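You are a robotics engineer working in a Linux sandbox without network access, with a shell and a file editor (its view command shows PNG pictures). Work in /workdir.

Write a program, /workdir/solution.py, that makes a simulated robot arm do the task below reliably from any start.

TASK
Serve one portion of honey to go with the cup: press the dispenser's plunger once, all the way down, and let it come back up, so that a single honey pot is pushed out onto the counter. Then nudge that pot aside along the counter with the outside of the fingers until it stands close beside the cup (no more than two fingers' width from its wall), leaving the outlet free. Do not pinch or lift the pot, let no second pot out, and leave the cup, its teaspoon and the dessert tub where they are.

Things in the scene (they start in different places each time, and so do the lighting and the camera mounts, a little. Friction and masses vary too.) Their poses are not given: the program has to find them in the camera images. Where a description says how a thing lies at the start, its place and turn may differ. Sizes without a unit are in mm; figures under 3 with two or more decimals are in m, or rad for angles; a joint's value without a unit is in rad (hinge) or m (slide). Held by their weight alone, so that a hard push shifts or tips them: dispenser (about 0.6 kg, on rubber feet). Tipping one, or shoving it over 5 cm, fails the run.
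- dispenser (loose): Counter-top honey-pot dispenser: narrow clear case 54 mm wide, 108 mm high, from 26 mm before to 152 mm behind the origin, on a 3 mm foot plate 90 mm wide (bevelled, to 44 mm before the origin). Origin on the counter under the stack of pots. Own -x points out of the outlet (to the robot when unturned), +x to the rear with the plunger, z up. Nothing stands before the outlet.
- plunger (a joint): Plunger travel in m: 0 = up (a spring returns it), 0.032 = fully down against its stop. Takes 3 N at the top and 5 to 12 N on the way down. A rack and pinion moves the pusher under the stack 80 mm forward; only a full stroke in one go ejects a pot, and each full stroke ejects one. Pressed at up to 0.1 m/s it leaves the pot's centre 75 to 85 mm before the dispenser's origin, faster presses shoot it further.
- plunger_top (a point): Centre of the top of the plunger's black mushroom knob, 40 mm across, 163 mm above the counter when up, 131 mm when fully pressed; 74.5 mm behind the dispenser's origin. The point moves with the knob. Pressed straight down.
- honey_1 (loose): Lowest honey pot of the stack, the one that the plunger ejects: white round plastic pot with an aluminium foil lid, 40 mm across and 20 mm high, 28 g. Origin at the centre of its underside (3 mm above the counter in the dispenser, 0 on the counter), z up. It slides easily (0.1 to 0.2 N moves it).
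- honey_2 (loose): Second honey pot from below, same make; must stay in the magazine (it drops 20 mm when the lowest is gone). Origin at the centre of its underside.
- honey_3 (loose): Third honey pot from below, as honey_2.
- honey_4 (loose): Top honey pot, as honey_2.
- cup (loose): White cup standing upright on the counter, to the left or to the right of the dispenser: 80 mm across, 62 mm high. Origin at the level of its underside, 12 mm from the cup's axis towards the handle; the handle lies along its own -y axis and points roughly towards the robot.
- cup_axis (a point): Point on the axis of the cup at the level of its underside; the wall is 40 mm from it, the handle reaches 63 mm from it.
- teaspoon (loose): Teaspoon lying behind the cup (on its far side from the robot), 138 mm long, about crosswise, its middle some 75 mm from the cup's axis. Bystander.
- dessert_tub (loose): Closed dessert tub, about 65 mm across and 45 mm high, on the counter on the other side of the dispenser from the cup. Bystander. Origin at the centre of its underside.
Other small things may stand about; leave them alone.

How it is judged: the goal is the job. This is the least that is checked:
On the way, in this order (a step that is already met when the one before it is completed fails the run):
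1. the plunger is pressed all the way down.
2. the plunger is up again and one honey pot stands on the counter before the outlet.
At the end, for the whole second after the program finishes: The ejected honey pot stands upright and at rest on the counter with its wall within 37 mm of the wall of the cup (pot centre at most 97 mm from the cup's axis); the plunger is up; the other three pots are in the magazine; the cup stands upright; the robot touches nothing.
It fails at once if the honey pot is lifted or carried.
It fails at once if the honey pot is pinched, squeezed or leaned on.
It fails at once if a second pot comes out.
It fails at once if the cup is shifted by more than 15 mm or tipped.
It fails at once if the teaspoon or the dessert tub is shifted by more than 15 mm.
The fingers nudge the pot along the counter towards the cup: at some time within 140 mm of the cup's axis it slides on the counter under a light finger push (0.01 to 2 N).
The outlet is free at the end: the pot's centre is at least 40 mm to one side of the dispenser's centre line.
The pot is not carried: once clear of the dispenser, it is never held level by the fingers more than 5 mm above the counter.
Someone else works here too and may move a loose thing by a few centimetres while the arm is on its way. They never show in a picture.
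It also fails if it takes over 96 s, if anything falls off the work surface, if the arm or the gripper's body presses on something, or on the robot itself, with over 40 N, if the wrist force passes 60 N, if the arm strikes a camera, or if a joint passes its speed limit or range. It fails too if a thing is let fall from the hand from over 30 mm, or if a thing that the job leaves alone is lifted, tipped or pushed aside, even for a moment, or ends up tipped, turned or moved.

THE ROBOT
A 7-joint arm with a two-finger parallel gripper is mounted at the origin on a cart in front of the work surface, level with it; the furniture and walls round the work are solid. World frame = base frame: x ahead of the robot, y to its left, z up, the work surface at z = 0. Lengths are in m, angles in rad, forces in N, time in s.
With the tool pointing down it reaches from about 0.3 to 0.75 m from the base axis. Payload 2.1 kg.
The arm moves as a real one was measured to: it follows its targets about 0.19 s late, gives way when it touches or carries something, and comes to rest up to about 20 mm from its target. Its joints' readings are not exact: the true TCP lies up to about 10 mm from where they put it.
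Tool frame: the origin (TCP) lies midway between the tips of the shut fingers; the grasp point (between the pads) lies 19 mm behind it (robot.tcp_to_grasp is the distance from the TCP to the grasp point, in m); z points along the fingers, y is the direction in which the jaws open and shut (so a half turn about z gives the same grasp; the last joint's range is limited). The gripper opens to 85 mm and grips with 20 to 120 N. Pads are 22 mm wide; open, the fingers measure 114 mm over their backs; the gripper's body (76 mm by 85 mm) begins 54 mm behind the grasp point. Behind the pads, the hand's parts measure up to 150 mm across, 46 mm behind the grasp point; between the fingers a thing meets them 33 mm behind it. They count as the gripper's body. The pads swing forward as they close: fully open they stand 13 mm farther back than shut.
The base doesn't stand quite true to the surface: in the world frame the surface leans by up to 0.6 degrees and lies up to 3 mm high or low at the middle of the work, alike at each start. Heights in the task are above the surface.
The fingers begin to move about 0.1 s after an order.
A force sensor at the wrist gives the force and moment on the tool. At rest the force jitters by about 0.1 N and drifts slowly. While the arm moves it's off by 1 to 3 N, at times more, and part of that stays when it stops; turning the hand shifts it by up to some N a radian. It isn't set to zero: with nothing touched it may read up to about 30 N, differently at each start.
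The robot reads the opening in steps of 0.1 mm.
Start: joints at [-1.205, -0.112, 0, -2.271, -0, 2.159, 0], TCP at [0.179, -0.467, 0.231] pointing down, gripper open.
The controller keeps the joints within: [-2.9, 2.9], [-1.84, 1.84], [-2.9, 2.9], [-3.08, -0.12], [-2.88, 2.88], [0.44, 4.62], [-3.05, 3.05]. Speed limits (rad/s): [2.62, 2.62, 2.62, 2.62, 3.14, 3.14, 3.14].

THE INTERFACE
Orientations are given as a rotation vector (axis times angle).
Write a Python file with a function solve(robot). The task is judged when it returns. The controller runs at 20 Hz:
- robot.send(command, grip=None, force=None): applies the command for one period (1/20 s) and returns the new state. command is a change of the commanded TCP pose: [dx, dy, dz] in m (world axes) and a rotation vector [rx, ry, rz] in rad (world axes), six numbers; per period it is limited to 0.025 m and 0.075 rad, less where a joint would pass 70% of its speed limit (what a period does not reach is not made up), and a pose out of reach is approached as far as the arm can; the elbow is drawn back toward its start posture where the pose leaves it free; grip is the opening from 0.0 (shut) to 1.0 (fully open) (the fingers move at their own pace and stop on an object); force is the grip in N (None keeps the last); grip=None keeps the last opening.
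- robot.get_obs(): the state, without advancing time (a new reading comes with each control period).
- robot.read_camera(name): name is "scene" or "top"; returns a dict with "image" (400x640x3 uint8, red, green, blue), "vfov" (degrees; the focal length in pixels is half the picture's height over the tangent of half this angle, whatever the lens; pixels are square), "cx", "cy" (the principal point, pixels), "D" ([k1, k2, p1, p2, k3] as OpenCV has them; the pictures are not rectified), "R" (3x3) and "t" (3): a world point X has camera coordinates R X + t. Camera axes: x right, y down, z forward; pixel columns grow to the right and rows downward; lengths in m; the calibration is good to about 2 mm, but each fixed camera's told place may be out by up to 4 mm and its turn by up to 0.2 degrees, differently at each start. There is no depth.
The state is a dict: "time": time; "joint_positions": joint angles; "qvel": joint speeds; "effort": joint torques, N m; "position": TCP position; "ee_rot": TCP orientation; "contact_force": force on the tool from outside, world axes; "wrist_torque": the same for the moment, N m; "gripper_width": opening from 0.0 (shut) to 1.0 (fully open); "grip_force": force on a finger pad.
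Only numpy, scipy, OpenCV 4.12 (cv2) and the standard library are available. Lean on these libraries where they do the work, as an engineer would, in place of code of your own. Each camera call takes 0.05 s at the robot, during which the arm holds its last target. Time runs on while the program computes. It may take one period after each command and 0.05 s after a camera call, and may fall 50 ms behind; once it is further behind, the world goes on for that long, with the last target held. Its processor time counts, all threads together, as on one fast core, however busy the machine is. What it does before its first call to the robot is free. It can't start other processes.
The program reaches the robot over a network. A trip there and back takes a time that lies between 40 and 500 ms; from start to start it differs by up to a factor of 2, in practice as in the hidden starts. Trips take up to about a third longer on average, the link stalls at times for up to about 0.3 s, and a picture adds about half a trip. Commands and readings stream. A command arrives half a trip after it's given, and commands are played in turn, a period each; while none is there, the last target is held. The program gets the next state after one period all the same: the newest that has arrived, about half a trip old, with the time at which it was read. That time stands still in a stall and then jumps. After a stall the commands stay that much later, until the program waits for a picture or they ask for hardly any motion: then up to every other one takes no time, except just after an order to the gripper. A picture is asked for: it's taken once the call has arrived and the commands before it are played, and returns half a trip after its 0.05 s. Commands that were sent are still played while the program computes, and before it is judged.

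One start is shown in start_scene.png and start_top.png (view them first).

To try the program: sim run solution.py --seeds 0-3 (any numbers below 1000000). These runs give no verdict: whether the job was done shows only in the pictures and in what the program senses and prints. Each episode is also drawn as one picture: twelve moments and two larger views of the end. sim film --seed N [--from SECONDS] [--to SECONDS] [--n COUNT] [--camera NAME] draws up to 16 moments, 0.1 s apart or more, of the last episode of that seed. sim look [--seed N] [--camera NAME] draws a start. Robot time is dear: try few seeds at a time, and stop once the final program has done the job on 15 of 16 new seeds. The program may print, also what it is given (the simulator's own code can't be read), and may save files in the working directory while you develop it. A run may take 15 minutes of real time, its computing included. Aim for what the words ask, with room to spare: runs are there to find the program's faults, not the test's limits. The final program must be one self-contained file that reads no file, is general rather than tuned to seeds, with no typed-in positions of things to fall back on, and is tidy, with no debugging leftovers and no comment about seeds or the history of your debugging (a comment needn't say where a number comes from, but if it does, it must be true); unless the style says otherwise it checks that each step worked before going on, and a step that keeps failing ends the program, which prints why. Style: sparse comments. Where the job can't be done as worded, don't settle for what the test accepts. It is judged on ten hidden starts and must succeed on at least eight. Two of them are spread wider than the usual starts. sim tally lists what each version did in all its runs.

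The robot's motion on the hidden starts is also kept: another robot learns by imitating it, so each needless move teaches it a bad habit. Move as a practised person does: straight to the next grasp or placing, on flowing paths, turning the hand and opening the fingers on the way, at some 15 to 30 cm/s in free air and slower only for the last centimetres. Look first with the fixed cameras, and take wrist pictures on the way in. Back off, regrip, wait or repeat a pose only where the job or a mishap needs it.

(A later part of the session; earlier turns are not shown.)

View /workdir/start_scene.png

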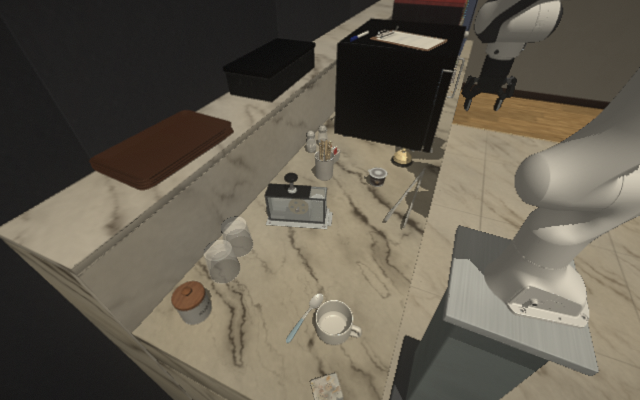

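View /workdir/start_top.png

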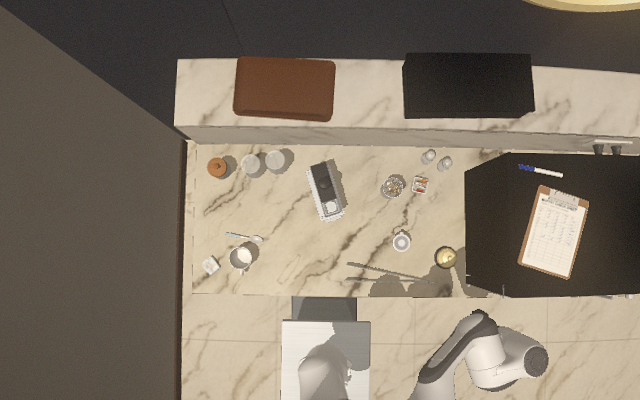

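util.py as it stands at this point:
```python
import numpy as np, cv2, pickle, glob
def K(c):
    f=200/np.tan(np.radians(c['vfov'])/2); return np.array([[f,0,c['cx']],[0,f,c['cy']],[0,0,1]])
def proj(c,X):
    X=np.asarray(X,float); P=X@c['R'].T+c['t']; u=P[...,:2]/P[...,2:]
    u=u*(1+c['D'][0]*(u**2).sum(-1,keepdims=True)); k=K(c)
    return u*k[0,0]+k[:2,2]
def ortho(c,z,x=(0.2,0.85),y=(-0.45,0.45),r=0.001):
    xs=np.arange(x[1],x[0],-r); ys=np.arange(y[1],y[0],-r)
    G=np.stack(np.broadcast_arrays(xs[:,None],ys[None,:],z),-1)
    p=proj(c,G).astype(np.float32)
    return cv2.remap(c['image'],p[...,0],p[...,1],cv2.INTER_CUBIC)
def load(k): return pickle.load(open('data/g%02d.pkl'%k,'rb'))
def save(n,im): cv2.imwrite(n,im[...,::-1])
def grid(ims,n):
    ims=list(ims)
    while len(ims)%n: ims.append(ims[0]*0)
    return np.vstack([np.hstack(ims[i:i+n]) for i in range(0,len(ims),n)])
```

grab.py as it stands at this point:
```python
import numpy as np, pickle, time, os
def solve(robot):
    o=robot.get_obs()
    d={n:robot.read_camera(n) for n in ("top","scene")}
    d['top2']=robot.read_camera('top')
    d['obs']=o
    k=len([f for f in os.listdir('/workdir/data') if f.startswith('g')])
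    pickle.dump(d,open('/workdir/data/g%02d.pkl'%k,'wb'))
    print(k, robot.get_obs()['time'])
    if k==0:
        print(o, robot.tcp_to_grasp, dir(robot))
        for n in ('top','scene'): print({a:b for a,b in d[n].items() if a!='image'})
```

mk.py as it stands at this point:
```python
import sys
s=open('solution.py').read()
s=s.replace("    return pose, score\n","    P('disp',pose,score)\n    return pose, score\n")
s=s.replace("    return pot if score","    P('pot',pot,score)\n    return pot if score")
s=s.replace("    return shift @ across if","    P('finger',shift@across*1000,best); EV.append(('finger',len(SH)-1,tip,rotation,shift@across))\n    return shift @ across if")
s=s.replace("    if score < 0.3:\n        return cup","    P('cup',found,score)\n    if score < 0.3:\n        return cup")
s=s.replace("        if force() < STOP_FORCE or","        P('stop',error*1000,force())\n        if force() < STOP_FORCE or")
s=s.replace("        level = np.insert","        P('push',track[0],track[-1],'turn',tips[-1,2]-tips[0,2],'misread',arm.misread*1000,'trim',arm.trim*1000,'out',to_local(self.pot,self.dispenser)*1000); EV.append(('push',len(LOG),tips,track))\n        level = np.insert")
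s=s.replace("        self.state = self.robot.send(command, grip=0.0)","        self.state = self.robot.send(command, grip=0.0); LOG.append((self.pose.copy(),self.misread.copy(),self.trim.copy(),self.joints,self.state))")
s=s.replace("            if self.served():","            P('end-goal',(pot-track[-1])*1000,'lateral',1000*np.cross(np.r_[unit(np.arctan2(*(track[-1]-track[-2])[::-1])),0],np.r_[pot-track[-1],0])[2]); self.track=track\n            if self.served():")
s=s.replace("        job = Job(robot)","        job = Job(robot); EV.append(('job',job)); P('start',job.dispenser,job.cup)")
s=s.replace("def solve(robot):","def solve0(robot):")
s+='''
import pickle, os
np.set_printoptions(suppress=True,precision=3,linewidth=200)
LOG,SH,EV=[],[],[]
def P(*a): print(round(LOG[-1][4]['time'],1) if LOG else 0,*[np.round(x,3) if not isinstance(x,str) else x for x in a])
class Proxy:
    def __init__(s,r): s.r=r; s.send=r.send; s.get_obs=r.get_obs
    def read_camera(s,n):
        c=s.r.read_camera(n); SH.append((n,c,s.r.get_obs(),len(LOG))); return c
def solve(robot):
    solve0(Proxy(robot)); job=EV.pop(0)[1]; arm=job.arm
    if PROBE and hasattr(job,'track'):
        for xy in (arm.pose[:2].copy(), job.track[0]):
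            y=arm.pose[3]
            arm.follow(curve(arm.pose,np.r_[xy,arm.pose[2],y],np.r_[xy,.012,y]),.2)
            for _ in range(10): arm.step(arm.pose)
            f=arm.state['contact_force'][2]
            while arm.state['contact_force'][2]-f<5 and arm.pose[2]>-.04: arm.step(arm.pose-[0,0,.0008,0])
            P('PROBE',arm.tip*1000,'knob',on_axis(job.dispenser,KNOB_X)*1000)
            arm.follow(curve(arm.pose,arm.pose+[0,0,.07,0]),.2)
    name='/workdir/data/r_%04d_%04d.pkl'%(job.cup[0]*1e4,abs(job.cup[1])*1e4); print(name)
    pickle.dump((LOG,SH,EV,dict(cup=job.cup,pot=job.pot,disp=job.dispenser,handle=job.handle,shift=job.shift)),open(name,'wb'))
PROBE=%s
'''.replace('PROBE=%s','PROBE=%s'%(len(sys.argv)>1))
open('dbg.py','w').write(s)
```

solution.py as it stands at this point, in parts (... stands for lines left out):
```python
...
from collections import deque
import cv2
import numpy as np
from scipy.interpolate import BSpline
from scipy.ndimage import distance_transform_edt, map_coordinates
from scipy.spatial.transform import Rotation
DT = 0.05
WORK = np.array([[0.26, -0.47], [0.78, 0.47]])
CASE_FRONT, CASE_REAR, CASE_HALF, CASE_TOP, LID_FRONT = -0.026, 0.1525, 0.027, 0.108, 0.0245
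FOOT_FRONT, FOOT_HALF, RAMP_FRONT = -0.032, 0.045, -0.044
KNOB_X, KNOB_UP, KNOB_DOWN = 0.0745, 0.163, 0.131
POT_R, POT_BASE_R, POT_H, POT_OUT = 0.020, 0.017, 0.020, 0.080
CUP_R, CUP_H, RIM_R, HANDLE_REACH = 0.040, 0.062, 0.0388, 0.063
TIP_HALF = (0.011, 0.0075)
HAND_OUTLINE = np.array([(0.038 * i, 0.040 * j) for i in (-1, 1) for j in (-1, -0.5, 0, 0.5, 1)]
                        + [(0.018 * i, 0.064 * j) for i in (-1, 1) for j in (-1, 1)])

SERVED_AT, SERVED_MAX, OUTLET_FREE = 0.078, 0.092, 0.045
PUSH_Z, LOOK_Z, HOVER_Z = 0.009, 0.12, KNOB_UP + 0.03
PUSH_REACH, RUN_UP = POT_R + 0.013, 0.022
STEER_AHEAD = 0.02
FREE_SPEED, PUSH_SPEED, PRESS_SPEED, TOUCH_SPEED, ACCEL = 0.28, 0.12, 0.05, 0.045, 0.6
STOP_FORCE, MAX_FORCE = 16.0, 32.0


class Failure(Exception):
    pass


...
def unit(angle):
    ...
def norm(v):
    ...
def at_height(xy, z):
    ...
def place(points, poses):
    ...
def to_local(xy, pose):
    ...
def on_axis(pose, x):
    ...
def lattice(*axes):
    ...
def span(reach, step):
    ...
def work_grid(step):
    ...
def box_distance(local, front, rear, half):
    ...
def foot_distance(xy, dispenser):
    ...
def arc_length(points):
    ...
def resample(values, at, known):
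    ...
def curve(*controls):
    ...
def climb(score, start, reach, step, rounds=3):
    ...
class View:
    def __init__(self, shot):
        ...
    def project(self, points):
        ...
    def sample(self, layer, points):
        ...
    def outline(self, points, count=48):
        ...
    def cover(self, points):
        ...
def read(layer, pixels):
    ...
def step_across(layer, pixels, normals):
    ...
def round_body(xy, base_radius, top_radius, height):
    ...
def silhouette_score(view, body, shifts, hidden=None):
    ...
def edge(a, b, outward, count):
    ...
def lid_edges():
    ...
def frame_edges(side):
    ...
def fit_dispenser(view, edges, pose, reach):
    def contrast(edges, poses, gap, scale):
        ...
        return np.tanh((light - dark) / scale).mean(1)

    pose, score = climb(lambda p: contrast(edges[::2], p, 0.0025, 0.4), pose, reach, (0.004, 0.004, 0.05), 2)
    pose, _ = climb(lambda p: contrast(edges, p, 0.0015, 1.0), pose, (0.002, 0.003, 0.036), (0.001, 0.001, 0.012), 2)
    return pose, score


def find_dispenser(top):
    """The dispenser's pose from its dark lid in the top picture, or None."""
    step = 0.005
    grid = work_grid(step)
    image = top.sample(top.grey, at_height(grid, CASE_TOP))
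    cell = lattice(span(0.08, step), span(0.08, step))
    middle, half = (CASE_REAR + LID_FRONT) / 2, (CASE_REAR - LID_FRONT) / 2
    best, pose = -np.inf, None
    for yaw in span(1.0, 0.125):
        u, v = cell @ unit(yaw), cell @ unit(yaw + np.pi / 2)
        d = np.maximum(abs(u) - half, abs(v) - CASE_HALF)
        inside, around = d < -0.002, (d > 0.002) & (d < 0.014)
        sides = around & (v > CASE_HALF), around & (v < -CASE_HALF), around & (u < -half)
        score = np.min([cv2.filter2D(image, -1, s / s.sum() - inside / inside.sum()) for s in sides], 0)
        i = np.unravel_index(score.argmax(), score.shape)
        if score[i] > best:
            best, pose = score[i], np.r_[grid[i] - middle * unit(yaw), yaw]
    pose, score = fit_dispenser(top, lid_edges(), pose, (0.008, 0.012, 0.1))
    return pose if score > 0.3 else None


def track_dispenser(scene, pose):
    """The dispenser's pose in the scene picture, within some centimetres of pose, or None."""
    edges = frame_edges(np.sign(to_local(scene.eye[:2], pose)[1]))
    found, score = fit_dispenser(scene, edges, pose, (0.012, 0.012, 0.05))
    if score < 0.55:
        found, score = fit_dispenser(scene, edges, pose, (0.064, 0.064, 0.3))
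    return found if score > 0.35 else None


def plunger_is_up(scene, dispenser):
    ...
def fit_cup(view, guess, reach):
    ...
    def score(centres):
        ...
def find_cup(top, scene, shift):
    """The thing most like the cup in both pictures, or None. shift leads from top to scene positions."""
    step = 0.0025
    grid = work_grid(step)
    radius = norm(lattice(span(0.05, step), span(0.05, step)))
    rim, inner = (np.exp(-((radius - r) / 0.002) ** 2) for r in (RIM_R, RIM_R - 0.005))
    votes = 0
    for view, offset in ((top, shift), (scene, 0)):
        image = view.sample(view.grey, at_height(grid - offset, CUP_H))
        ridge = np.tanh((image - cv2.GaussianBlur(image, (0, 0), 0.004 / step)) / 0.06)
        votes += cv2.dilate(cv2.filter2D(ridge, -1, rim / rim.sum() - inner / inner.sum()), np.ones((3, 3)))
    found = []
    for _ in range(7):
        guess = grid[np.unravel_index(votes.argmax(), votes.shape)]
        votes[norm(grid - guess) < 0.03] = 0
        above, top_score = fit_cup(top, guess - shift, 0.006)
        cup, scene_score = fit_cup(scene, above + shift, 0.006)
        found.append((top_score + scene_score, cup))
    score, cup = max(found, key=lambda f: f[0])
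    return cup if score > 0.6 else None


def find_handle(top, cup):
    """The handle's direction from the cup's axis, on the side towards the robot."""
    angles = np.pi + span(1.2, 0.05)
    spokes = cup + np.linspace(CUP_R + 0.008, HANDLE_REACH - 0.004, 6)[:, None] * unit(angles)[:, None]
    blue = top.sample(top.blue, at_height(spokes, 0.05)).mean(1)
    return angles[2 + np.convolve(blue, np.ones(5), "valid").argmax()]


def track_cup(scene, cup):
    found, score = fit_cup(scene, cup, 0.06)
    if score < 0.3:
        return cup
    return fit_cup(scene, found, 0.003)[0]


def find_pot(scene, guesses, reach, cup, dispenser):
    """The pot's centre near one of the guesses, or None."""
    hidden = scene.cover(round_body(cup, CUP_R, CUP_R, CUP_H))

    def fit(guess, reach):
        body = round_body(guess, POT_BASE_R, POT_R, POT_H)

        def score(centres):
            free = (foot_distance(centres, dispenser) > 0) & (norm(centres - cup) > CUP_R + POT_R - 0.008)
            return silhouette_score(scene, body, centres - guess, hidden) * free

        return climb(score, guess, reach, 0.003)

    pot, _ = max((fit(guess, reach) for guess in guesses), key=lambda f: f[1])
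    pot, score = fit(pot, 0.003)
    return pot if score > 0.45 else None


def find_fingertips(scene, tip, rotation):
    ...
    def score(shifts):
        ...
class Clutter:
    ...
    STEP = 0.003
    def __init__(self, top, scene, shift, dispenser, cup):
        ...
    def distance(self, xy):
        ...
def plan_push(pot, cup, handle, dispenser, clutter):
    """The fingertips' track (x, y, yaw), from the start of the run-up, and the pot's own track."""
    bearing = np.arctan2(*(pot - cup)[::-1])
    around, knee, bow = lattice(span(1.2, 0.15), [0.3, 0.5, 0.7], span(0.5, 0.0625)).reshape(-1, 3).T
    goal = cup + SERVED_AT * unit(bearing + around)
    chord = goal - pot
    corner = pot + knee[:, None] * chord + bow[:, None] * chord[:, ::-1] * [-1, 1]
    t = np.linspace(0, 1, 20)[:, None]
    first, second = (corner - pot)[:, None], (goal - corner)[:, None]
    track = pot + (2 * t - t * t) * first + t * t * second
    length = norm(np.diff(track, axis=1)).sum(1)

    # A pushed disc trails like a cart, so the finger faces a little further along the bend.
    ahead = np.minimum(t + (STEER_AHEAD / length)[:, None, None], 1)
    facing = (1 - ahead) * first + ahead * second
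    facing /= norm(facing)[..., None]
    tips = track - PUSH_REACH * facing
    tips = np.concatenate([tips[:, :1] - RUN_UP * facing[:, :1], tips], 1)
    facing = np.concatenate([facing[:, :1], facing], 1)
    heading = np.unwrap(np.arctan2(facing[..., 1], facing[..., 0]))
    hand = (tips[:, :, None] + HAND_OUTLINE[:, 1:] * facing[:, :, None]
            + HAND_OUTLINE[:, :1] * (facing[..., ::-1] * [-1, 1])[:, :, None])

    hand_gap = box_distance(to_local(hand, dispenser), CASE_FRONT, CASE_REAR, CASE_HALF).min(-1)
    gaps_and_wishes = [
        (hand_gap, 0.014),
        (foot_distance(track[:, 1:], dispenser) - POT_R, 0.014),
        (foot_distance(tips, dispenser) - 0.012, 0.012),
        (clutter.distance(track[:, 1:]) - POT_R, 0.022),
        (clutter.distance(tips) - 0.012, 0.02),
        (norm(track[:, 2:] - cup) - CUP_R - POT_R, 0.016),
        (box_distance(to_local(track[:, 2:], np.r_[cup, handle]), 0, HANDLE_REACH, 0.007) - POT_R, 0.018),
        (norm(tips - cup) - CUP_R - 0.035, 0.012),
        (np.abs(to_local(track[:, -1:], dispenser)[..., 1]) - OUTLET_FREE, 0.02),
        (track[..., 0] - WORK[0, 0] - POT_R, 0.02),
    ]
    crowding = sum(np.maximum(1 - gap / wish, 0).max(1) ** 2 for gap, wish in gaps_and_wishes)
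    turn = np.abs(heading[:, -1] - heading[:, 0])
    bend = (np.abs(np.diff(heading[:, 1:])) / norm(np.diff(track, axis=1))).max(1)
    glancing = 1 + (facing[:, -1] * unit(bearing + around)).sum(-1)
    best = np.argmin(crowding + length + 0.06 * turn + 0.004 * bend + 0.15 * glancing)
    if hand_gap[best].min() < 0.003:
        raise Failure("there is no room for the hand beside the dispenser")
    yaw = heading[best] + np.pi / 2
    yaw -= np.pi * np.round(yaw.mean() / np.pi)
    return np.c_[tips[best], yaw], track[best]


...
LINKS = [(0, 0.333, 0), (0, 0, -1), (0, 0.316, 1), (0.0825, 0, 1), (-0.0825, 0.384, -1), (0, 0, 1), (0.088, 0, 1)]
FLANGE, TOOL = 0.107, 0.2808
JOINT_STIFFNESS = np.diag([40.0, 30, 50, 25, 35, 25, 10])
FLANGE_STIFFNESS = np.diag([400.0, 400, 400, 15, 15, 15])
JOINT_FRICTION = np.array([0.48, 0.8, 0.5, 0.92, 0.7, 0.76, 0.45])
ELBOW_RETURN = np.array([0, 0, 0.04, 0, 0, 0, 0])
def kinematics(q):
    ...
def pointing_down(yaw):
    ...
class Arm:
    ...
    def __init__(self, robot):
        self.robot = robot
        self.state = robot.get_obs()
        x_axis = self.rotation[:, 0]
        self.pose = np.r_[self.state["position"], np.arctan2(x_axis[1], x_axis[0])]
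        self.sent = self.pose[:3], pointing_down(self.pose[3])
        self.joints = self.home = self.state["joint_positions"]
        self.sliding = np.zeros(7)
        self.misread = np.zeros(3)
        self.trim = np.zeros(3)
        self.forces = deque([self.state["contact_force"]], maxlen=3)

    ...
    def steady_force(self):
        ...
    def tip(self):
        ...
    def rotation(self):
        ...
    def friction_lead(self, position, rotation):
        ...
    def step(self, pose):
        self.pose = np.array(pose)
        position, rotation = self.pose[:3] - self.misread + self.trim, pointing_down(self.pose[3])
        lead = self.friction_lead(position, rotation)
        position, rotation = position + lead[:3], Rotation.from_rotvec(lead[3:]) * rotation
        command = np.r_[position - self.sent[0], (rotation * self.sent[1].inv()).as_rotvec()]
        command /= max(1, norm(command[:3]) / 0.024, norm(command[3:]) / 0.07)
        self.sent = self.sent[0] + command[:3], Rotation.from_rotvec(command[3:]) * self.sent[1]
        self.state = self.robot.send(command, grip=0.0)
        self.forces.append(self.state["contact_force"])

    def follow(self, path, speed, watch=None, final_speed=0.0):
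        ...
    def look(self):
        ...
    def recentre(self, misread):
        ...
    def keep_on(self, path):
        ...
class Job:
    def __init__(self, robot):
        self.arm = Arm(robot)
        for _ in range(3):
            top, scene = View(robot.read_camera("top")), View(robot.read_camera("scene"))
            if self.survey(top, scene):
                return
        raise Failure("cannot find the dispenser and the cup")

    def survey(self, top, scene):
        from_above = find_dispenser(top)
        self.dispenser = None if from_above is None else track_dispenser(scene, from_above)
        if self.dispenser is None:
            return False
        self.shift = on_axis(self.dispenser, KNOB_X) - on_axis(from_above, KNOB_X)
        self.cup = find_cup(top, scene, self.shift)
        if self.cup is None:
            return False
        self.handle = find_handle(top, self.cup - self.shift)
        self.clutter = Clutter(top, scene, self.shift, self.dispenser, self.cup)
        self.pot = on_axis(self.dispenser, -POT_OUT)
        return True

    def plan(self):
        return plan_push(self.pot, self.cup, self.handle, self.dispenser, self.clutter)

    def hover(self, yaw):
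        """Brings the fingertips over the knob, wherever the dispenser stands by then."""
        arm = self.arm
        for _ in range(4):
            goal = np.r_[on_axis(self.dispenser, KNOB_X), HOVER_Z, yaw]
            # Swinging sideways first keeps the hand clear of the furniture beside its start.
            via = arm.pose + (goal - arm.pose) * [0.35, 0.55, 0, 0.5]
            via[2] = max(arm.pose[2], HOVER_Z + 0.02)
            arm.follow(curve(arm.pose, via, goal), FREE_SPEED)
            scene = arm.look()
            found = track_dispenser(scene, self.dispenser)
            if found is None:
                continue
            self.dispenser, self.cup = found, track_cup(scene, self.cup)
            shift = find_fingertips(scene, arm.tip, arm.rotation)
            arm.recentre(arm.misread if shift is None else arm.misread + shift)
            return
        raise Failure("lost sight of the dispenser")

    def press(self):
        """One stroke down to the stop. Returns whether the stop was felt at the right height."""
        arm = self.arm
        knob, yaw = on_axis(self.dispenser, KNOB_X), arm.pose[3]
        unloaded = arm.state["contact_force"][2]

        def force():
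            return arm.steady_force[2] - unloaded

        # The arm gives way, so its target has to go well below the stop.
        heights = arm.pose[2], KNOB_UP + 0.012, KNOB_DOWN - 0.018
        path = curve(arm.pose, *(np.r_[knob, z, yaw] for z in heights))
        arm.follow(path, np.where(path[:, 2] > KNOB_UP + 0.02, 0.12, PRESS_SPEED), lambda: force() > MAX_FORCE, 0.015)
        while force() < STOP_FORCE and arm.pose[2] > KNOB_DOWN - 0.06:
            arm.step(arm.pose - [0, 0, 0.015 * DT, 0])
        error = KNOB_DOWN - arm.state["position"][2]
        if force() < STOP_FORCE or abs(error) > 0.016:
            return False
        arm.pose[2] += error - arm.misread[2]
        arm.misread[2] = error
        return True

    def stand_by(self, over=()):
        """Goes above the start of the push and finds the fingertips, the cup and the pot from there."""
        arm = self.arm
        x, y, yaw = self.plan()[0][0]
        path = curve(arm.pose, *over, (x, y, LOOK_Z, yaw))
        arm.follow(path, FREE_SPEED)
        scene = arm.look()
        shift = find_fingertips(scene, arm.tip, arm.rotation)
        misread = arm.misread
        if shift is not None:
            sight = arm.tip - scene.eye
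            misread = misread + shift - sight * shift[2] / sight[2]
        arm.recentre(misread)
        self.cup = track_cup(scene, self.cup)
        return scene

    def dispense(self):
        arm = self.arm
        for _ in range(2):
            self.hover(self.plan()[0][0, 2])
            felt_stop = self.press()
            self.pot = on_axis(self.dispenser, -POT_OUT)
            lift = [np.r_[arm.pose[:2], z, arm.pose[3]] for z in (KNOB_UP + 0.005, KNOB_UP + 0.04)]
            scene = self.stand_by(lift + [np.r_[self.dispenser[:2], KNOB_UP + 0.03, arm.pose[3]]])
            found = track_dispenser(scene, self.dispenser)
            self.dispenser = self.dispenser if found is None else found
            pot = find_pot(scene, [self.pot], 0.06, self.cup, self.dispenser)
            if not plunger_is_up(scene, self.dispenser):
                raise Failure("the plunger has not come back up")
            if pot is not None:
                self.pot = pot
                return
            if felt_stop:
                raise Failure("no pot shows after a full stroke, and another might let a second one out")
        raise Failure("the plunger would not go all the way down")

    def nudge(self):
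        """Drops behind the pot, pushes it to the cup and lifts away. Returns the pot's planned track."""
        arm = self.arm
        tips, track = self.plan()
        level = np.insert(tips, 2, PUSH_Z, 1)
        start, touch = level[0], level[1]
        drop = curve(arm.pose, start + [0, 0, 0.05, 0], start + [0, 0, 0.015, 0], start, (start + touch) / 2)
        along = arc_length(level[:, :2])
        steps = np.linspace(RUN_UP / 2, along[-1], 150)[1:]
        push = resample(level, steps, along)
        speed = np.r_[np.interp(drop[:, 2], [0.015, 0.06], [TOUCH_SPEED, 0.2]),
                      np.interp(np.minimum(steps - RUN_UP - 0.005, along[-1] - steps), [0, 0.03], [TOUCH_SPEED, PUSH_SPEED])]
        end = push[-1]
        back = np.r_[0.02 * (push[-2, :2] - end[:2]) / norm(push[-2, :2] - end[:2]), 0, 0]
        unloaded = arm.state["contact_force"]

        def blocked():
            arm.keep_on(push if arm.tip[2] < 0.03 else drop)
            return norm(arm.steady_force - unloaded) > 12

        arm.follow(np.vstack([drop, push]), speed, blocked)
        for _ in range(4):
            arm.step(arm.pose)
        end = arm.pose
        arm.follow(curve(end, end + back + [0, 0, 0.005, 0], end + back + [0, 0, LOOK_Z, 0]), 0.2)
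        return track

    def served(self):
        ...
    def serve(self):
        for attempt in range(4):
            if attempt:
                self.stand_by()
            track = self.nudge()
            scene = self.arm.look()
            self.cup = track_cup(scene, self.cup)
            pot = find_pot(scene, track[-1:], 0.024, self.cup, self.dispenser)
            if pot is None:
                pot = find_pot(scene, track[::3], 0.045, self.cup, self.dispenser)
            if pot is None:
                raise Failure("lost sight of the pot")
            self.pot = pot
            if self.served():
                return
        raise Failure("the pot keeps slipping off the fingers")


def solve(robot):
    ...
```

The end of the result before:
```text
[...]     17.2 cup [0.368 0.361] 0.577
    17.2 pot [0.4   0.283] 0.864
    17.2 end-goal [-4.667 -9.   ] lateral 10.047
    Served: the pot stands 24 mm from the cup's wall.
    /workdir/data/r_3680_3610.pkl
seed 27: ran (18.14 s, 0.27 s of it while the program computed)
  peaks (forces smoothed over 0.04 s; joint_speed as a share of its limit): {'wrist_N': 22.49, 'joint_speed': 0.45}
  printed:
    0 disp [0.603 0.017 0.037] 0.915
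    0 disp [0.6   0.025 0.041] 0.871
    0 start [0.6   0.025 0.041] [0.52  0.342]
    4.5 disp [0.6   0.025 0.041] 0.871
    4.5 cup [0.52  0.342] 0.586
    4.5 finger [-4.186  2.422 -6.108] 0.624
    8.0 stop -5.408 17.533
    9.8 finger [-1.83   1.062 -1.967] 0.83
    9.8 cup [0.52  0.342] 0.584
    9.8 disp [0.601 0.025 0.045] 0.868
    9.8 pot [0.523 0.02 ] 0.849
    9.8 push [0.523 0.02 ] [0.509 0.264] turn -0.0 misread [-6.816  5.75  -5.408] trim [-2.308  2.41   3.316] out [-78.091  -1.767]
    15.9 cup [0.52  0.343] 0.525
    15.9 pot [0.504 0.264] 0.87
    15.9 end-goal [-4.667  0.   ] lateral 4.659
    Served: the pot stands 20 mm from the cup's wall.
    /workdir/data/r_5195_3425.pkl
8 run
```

```bash
cd /workdir; sed -i "s#len(\[f for f in os.listdir('/workdir/data') if f.startswith('g')\])#len([f for f in os.listdir('/workdir/data') if f.startswith('g')])#" grab.py; sim run grab.py --seeds 24 | tail -3; cat > t9.py <<'E'
import sys,os
from util import load,save,grid,ortho,pickle,glob
from solution import *
fs=sorted(glob.glob('data/r_*'),key=os.path.getmtime)[-int(sys.argv[1]):]
ims=[]
for f in fs:
    LOG,SH,EV,J=pickle.load(open(f,'rb'))
    a=ortho(SH[1][1],0,r=.0015,x=(.22,.8)).astype(float); b=ortho(SH[-1][1],0,r=.0015,x=(.22,.8)).astype(float)
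    im=np.dstack([a.mean(2),b.mean(2),b.mean(2)]); im=(255*(im/im.max())**.7).astype(np.uint8).copy()
    px=lambda p:np.stack([(.45-p[...,1])/.0015,(.8-p[...,0])/.0015],-1).round().astype(np.int32)
    for e in EV:
        if e[0]=='push': cv2.polylines(im,[px(e[3])],False,(0,0,255),1)
    cv2.putText(im,f[5:],(5,15),0,.5,(255,255,0)); ims.append(im)
if len(sys.argv)>2: ims.append(ortho(load(12)['top'],0,r=.0015,x=(.22,.8),y=(-.6,.3))[:,:ims[0].shape[1]])
save('a.png',grid(ims,3))
E
python3 t9.py 11 x
```

View /workdir/a.png

```text
  printed:
    12 1.5
1 run
```

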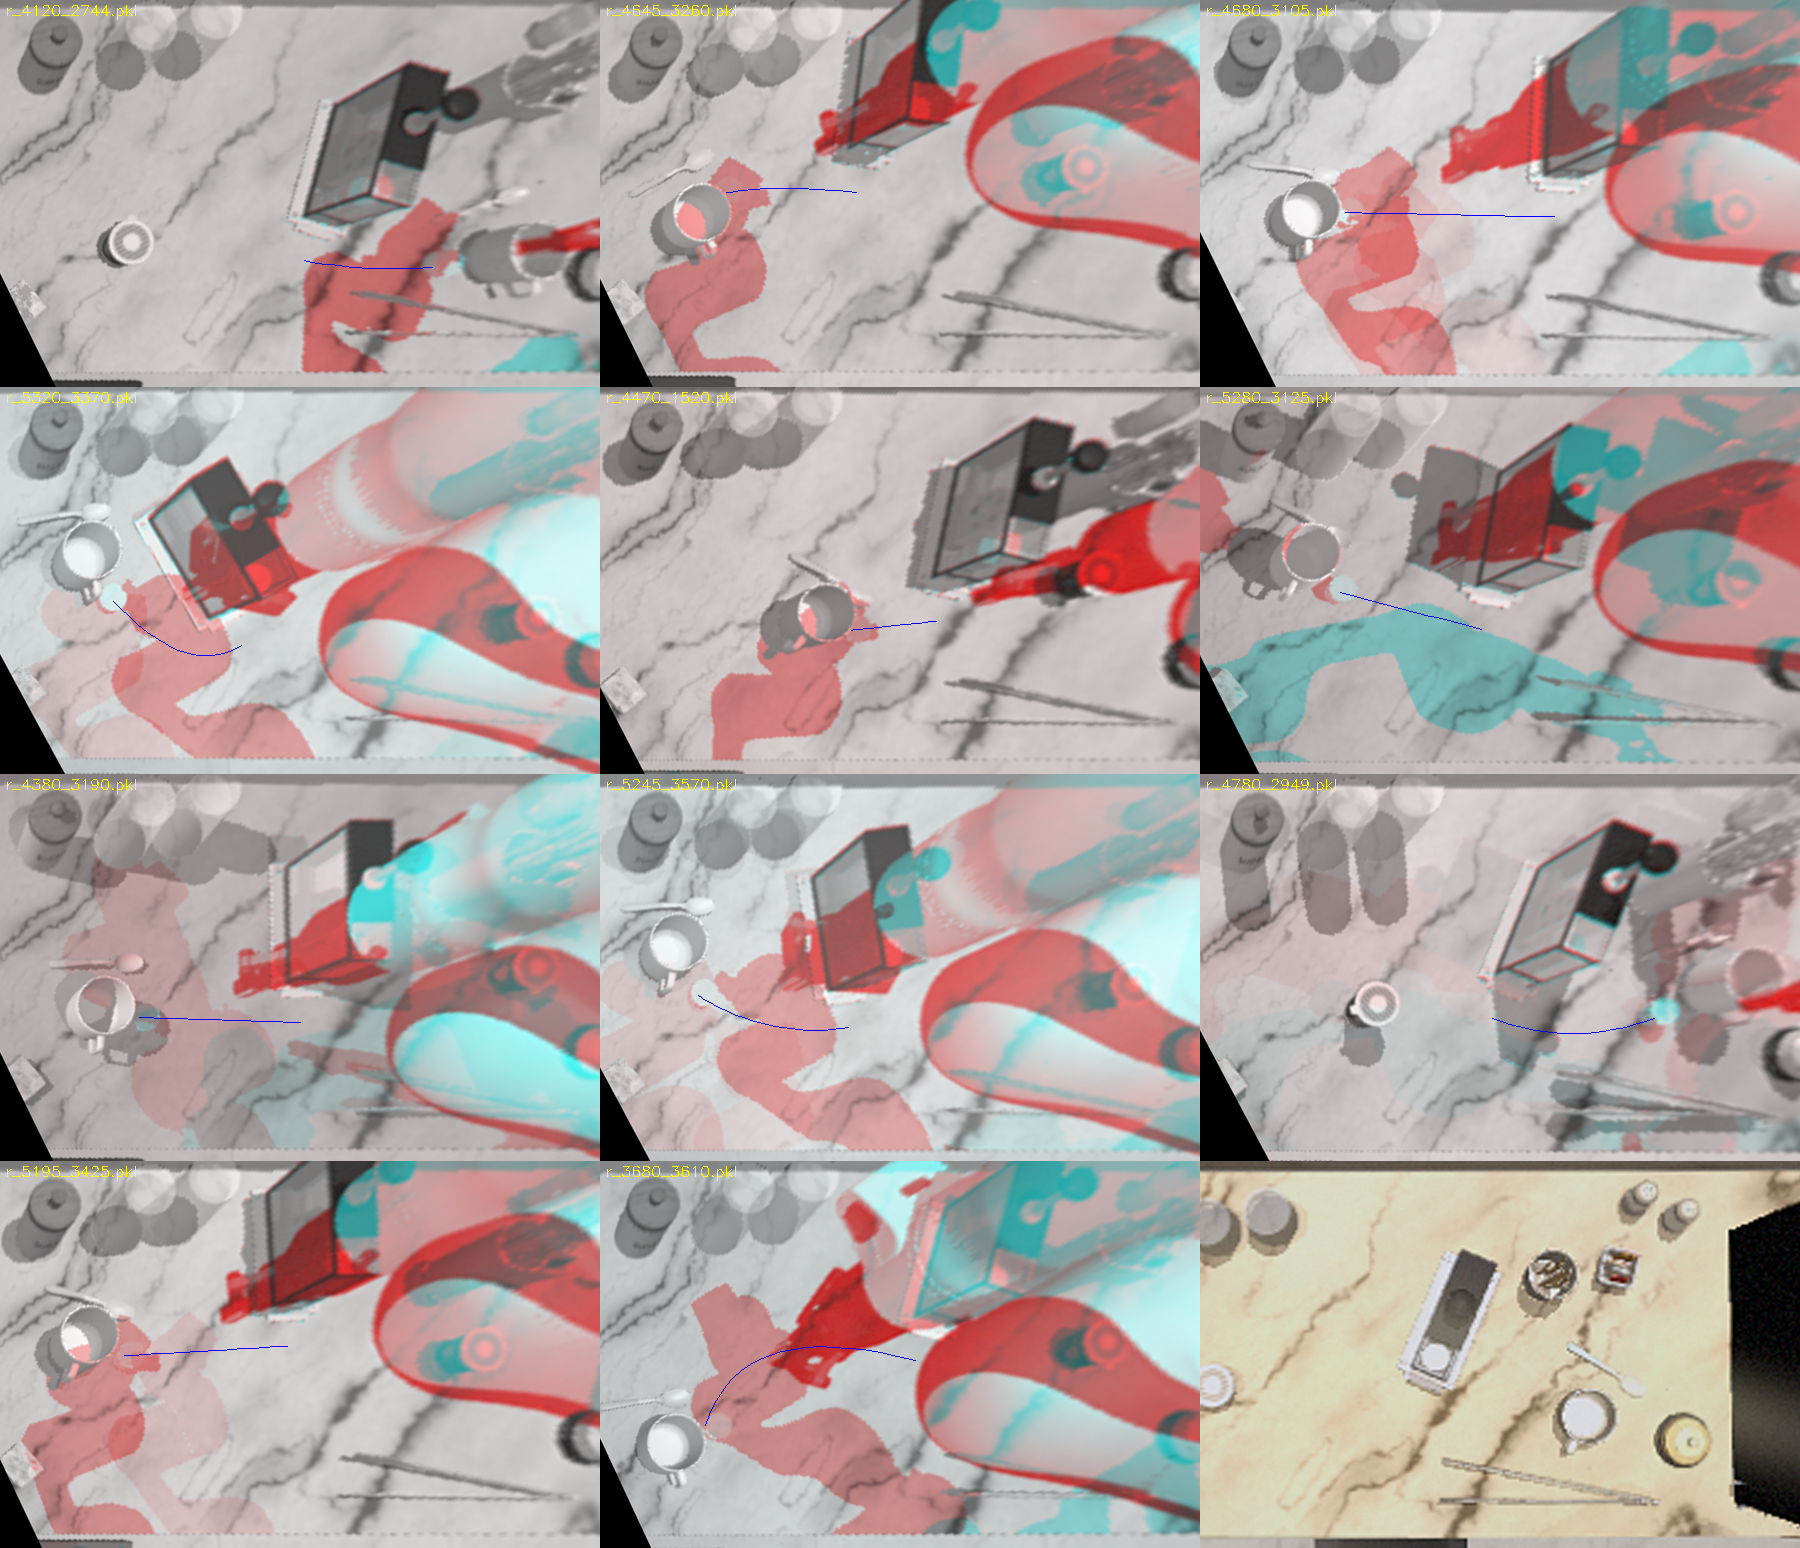

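```bash
cd /workdir; python3 - <<'E'
s=open('solution.py').read()
def rep(a,b):
    global s
    assert s.count(a)==1,(s.count(a),a); s=s.replace(a,b)
def between(a,b,new):
    global s
    i=s.index(a); j=s.index(b,i); s=s[:i]+new+s[j:]

between('def find_dispenser(top):','def track_dispenser','''def peaks(votes, grid, count):
    """Indices of the highest votes that lie well apart."""
    votes = votes.copy()
    for _ in range(count):
        i = np.unravel_index(votes.argmax(), votes.shape)
        yield i
        votes[norm(grid - grid[i]) < 0.03] = -np.inf


def dispenser_guesses(top):
    """Poses of the dark rectangles in the top picture that may be the dispenser's lid, best first."""
    step = 0.005
    grid = work_grid(step)
    image = top.sample(top.grey, at_height(grid, CASE_TOP))
    cell = lattice(span(0.08, step), span(0.08, step))
    middle, half = (CASE_REAR + LID_FRONT) / 2, (CASE_REAR - LID_FRONT) / 2
    yaws, votes = span(1.0, 0.125), []
    for yaw in yaws:
        u, v = cell @ unit(yaw), cell @ unit(yaw + np.pi / 2)
        d = np.maximum(abs(u) - half, abs(v) - CASE_HALF)
        inside, around = d < -0.002, (d > 0.002) & (d < 0.014)
        sides = around & (v > CASE_HALF), around & (v < -CASE_HALF), around & (u < -half)
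        kernels = [side / side.sum() - inside / inside.sum() for side in sides]
        votes.append(np.min([cv2.filter2D(image, -1, k, borderType=cv2.BORDER_REPLICATE) for k in kernels], 0))
    votes = np.array(votes)
    for i in peaks(votes.max(0), grid, 4):
        yaw = yaws[votes[:, i[0], i[1]].argmax()]
        pose, score = fit_dispenser(top, lid_edges(), np.r_[grid[i] - middle * unit(yaw), yaw], (0.008, 0.012, 0.1))
        if score > 0.3:
            yield pose


''')
rep("return found if score > 0.35 else None","return found if score > 0.42 else None")
rep('''    for _ in range(7):
        guess = grid[np.unravel_index(votes.argmax(), votes.shape)]
        votes[norm(grid - guess) < 0.03] = 0
        above, top_score = fit_cup(top, guess - shift, 0.006)''','''    for i in peaks(votes, grid, 8):
        above, top_score = fit_cup(top, grid[i] - shift, 0.006)''')
rep("return cup if score > 0.6 else None","return cup if score > 0.68 else None")
between('def track_cup(','def find_pot','''def track_cup(view, cup):
    """The cup's axis within some centimetres of where it last stood, or None if it does not show well."""
    found, _ = fit_cup(view, cup, 0.06)
    found, score = fit_cup(view, found, 0.003)
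    if norm(found - cup) < 0.005 and score > 0.25:
        return cup
    return found if score > 0.36 else None


''')
between('''    around, knee, bow =''','''    tips = track - PUSH''','''    around, knee, swerve = lattice(span(1.05, 0.175), [0.15, 0.25, 0.35, 0.5], span(0.9, 0.1)).reshape(-1, 3).T
    goal = cup + SERVED_AT * unit(bearing + around)

    # Each candidate sets off at some angle, rounds one corner and then runs straight to its goal.
    leg = knee * norm(goal - pot)
    first = unit(np.arctan2(*(goal - pot).T[::-1]) + swerve)
    rest = goal - pot - leg[:, None] * first
    length = leg + norm(rest)
    first, second, leg = first[:, None], (rest / norm(rest)[:, None])[:, None], leg[:, None, None]
    along = length[:, None, None] * np.linspace(0, 1, 24)[:, None] ** 1.3
    t = np.minimum(along / (2 * leg), 1)
    track = pot + leg * (2 * t - t * t) * first + (leg * t * t + np.maximum(along - 2 * leg, 0)) * second

    # A pushed disc trails like a cart, so the finger faces a little further along the bend.
    t = np.minimum((along + STEER_AHEAD) / (2 * leg), 1)
    facing = (1 - t) * first + t * second
    facing /= norm(facing)[..., None]
''')
rep("(hand_gap, 0.014)","(hand_gap, 0.012)")
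rep("(foot_distance(track[:, 1:], dispenser) - POT_R, 0.014)","(foot_distance(track[:, 2:], dispenser) - POT_R, 0.012)")
rep('''    turn = np.abs(heading[:, -1] - heading[:, 0])
    bend = (np.abs(np.diff(heading[:, 1:])) / norm(np.diff(track, axis=1))).max(1)
''','''    turn = np.arccos(np.clip((first * second).sum(-1)[:, 0], -1, 1))
    bend = turn / (2 * leg.ravel())
''')
rep("0.06 * turn + 0.004 * bend","0.1 * turn + 0.006 * bend")
rep("yaw = heading[best] + np.pi / 2","yaw = heading[best] + np.pi / 2 - FACE_SKEW")
rep("STEER_AHEAD = 0.02\n","STEER_AHEAD = 0.02\nFACE_SKEW = 0.025  # a pot pushed straight drifts left unless the hand is turned this far to the right\n")
between('''        from_above = find_dispenser(top)''','''        self.shift =''','''        for from_above in dispenser_guesses(top):
            self.dispenser = track_dispenser(scene, from_above)
            if self.dispenser is not None:
                break
        else:
            return False
''')
between('''    def hover(self, yaw):''','''    def press(self)''','''    def check_cup(self, scene, or_from_top):
        cup = track_cup(scene, self.cup)
        if cup is None and or_from_top:
            cup = track_cup(View(self.robot.read_camera("top")), self.cup - self.shift)
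            cup = None if cup is None else cup + self.shift
        if cup is not None:
            self.cup = cup

    def hover(self):
        """Brings the fingertips over the knob and looks whether the dispenser still stands there."""
        arm = self.arm
        goal = np.r_[on_axis(self.dispenser, KNOB_X), HOVER_Z, self.plan()[0][0, 2]]
        # Swinging sideways first keeps the hand clear of the furniture beside its start.
        via = arm.pose + (goal - arm.pose) * [0.35, 0.55, 0, 0.5]
        via[2] = max(arm.pose[2], HOVER_Z + 0.02)
        arm.follow(curve(arm.pose, via, goal), FREE_SPEED)
        for _ in range(3):
            scene = arm.look()
            found = track_dispenser(scene, self.dispenser)
            if found is not None:
                break
        else:
            raise Failure("lost sight of the dispenser")
        if arm.state["gripper_width"] > 0.05:
            raise Failure("the fingers have not shut")
        self.dispenser = found
        self.check_cup(scene, or_from_top=False)
        shift = find_fingertips(scene, arm.tip, arm.rotation)
        arm.recentre(arm.misread if shift is None else arm.misread + shift)

''')
rep("self.hover(self.plan()[0][0, 2])","self.hover()")
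rep("abs(error) > 0.016","abs(error) > 0.013")
rep("        self.arm = Arm(robot)\n","        self.robot, self.arm = robot, Arm(robot)\n")
rep('''        self.cup = track_cup(scene, self.cup)
        return scene''','''        self.check_cup(scene, or_from_top=True)
        return scene''')
rep('''        for _ in range(4):
            arm.step(arm.pose)
        end = arm.pose
''','''        end = arm.pose
''')
rep('''                self.stand_by()
''','''                pot = find_pot(self.stand_by(), [self.pot], 0.045, self.cup, self.dispenser)
                self.pot = self.pot if pot is None else pot
''')
rep("            self.cup = track_cup(scene, self.cup)\n","            self.check_cup(scene, or_from_top=False)\n")
rep('''        self.state = self.robot.send(command, grip=0.0)
''','''        self.state = self.robot.send(command, grip=self.grip_order)
        self.grip_order = None
''')
rep("        self.sliding = np.zeros(7)\n","        self.grip_order = 0.0\n        self.sliding = np.zeros(7)\n")
open('solution.py','w').write(s)

m=open('mk.py').read()
m=m.replace('''s=s.replace("    if score < 0.3:\\n        return cup","    P('cup',found,score)\\n    if score < 0.3:\\n        return cup")''','''s=s.replace("    if norm(found - cup) < 0.005","    P('cup',found,score)\\n    if norm(found - cup) < 0.005")''')
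m=m.replace("grip=0.0)","grip=self.grip_order)").replace("job=EV.pop(0)[1]","job=EV.pop(0)[1] if EV else None\n    if job is None: pickle.dump(SH,open('/workdir/data/fail.pkl','wb')); return\n    pass")
open('mk.py','w').write(m)
E
cat > t7.py <<'E'
import sys,time
from util import load,save,grid,ortho,pickle,glob
import numpy as np
np.set_printoptions(suppress=True,linewidth=220,precision=3)
src=open('solution.py').read().replace("    score, cup = max(found, key=lambda f: f[0])","    print('cups',[round(float(a),2) for a,b in sorted(found,key=lambda f:-f[0])[:2]],end=' ')\n    score, cup = max(found, key=lambda f: f[0])").replace("    if hand_gap[best]","    print('gaps',np.array([g[best].min()*1000 for g,w in gaps_and_wishes]).round(),turn[best].round(2),bend[best].round(1),end=' ')\n    if hand_gap[best]")
exec(src)
D=[load(k) for k in range(13)]
for f in sorted(glob.glob('data/r_*')):
    SH=pickle.load(open(f,'rb'))[1]; d=dict(top=SH[0][1],scene=SH[1][1])
    if not any(np.allclose(d['top']['t'],e['top']['t']) for e in D): D.append(d)
ims=[]
for k,d in enumerate(D):
    t=time.time(); top=View(d['top']); sc=View(d['scene'])
    j=Job.__new__(Job); ok=j.survey(top,sc); t1=time.time(); tips,track=j.plan(); t2=time.time()
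    print(k,ok,round(t1-t,3),round(t2-t1,3))
    im=ortho(d['top'],0,r=.0019,x=(.25,.8)).copy(); px=lambda p:np.stack([(.45-p[...,1]+j.shift[1])/.0019,(.8-p[...,0]+j.shift[0])/.0019],-1).round().astype(np.int32)
    g=work_grid(.003)[j.clutter.field==0]; 
    for p in px(g): cv2.circle(im,p,0,(255,0,0),-1)
    cv2.polylines(im,[px(track)],False,(0,0,255),2); cv2.polylines(im,[px(tips[:,:2])],False,(0,160,0),1)
    cv2.line(im,px(j.cup),px(j.cup+.063*unit(j.handle)),(255,0,255)); cv2.circle(im,px(j.cup),21,(0,0,255)); cv2.circle(im,px(track[-1]),10,(0,0,255));cv2.circle(im,px(track[0]),10,(0,0,255))
    ims.append(im)
save('a.png',grid(ims[-24:],4))
E
python3 t7.py
```

View /workdir/a.png

```text
cups [1.14, 0.51] gaps [ 14.  14.  22.  75. 105.  18.  48.  36. 249. 195.] 0.0 0.0 0 True 0.161 0.059
cups [1.22, 0.54] gaps [ 11.  17.  19.  40.  71.  18.  51.  33. 141. 225.] 0.0 0.0 1 True 0.138 0.056
cups [1.1, 0.59] gaps [  9.  17.  17.  17.  45.  18.  51.  35.  41. 197.] 0.0 0.0 2 True 0.136 0.06
cups [1.12, 0.5] gaps [ 12.  12.  22.  22.  30.  18.  51.  35. 144. 118.] 0.13 1.4 3 True 0.132 0.058
cups [1.18, 0.43] gaps [ 12.  12.  21.  62.  34.  18.  47.  36. 182. 140.] 0.0 0.0 4 True 0.134 0.059
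cups [1.1, 0.46] gaps [  9.  18.  18.  20.  29.  18.  51.  35. 166. 163.] 0.0 0.0 5 True 0.137 0.061
cups [1.11, 0.43] gaps [ 16.  16.  24.  58.  94.  18.  45.  36. 282. 143.] 0.0 0.0 6 True 0.143 0.061
cups [1.08, 0.49] gaps [ 14.  17.  22.  37.  62.  18.  51.  36. 264. 189.] 0.0 0.0 7 True 0.139 0.06
cups [1.17, 0.52] gaps [ 11.  12.  20.  46.  54.  18.  38.  35. 122. 113.] 0.0 0.0 8 True 0.136 0.061
cups [1.22, 0.49] gaps [ 12.  13.  28. 103. 135.  18.  19.  36.  87. 115.] 1.24 8.7 9 True 0.142 0.057
cups [1.01, 0.48] gaps [ 12.  12.  24.  54.  63.  18.  48.  36. 169. 148.] 0.45 2.8 10 True 0.139 0.059
cups [1.01, 0.54] gaps [ 13.  17.  21.  64.  82.  18.  38.  36. 190. 166.] 0.0 0.0 11 True 0.139 0.061
cups [1.07, 0.47] gaps [ 11.  11.  21.  44.  52.  18.  20.  34. 140. 119.] 0.15 1.2 12 True 0.14 0.059
cups [1.19, 0.48] gaps [  5.  18.  20.  27.  48.  18.  51.  36. 226. 126.] 0.9 2.8 13 True 0.141 0.062
cups [1.39, 0.56] gaps [ 15.  15.  23.  49.  62.  18.  51.  36. 195. 146.] 0.0 0.0 14 True 0.141 0.059
cups [1.22, 0.42] gaps [  4.  18.  12.  14.  24.  18.  52.  35.  74. 154.] 0.12 3.1 15 True 0.136 0.057
cups [1.24, 0.56] gaps [ 11.  12.  25.  46.  52.  18.  50.  36. 165. 138.] 0.6 3.6 16 True 0.128 0.058
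cups [1.23, 0.51] gaps [ 15.  15.  23.  20.  41.  18.  51.  36. 197. 240.] 0.0 0.0 17 True 0.134 0.058
cups [1.17, 0.53] gaps [ 11.  12.  23.  94. 112.  18.  41.  35. 163. 137.] 0.45 2.9 18 True 0.13 0.057
cups [1.32, 0.5] gaps [ 12.  12.  20.  31.  56.  18.  51.  36. 173. 155.] 0.0 0.0 19 True 0.133 0.059
```

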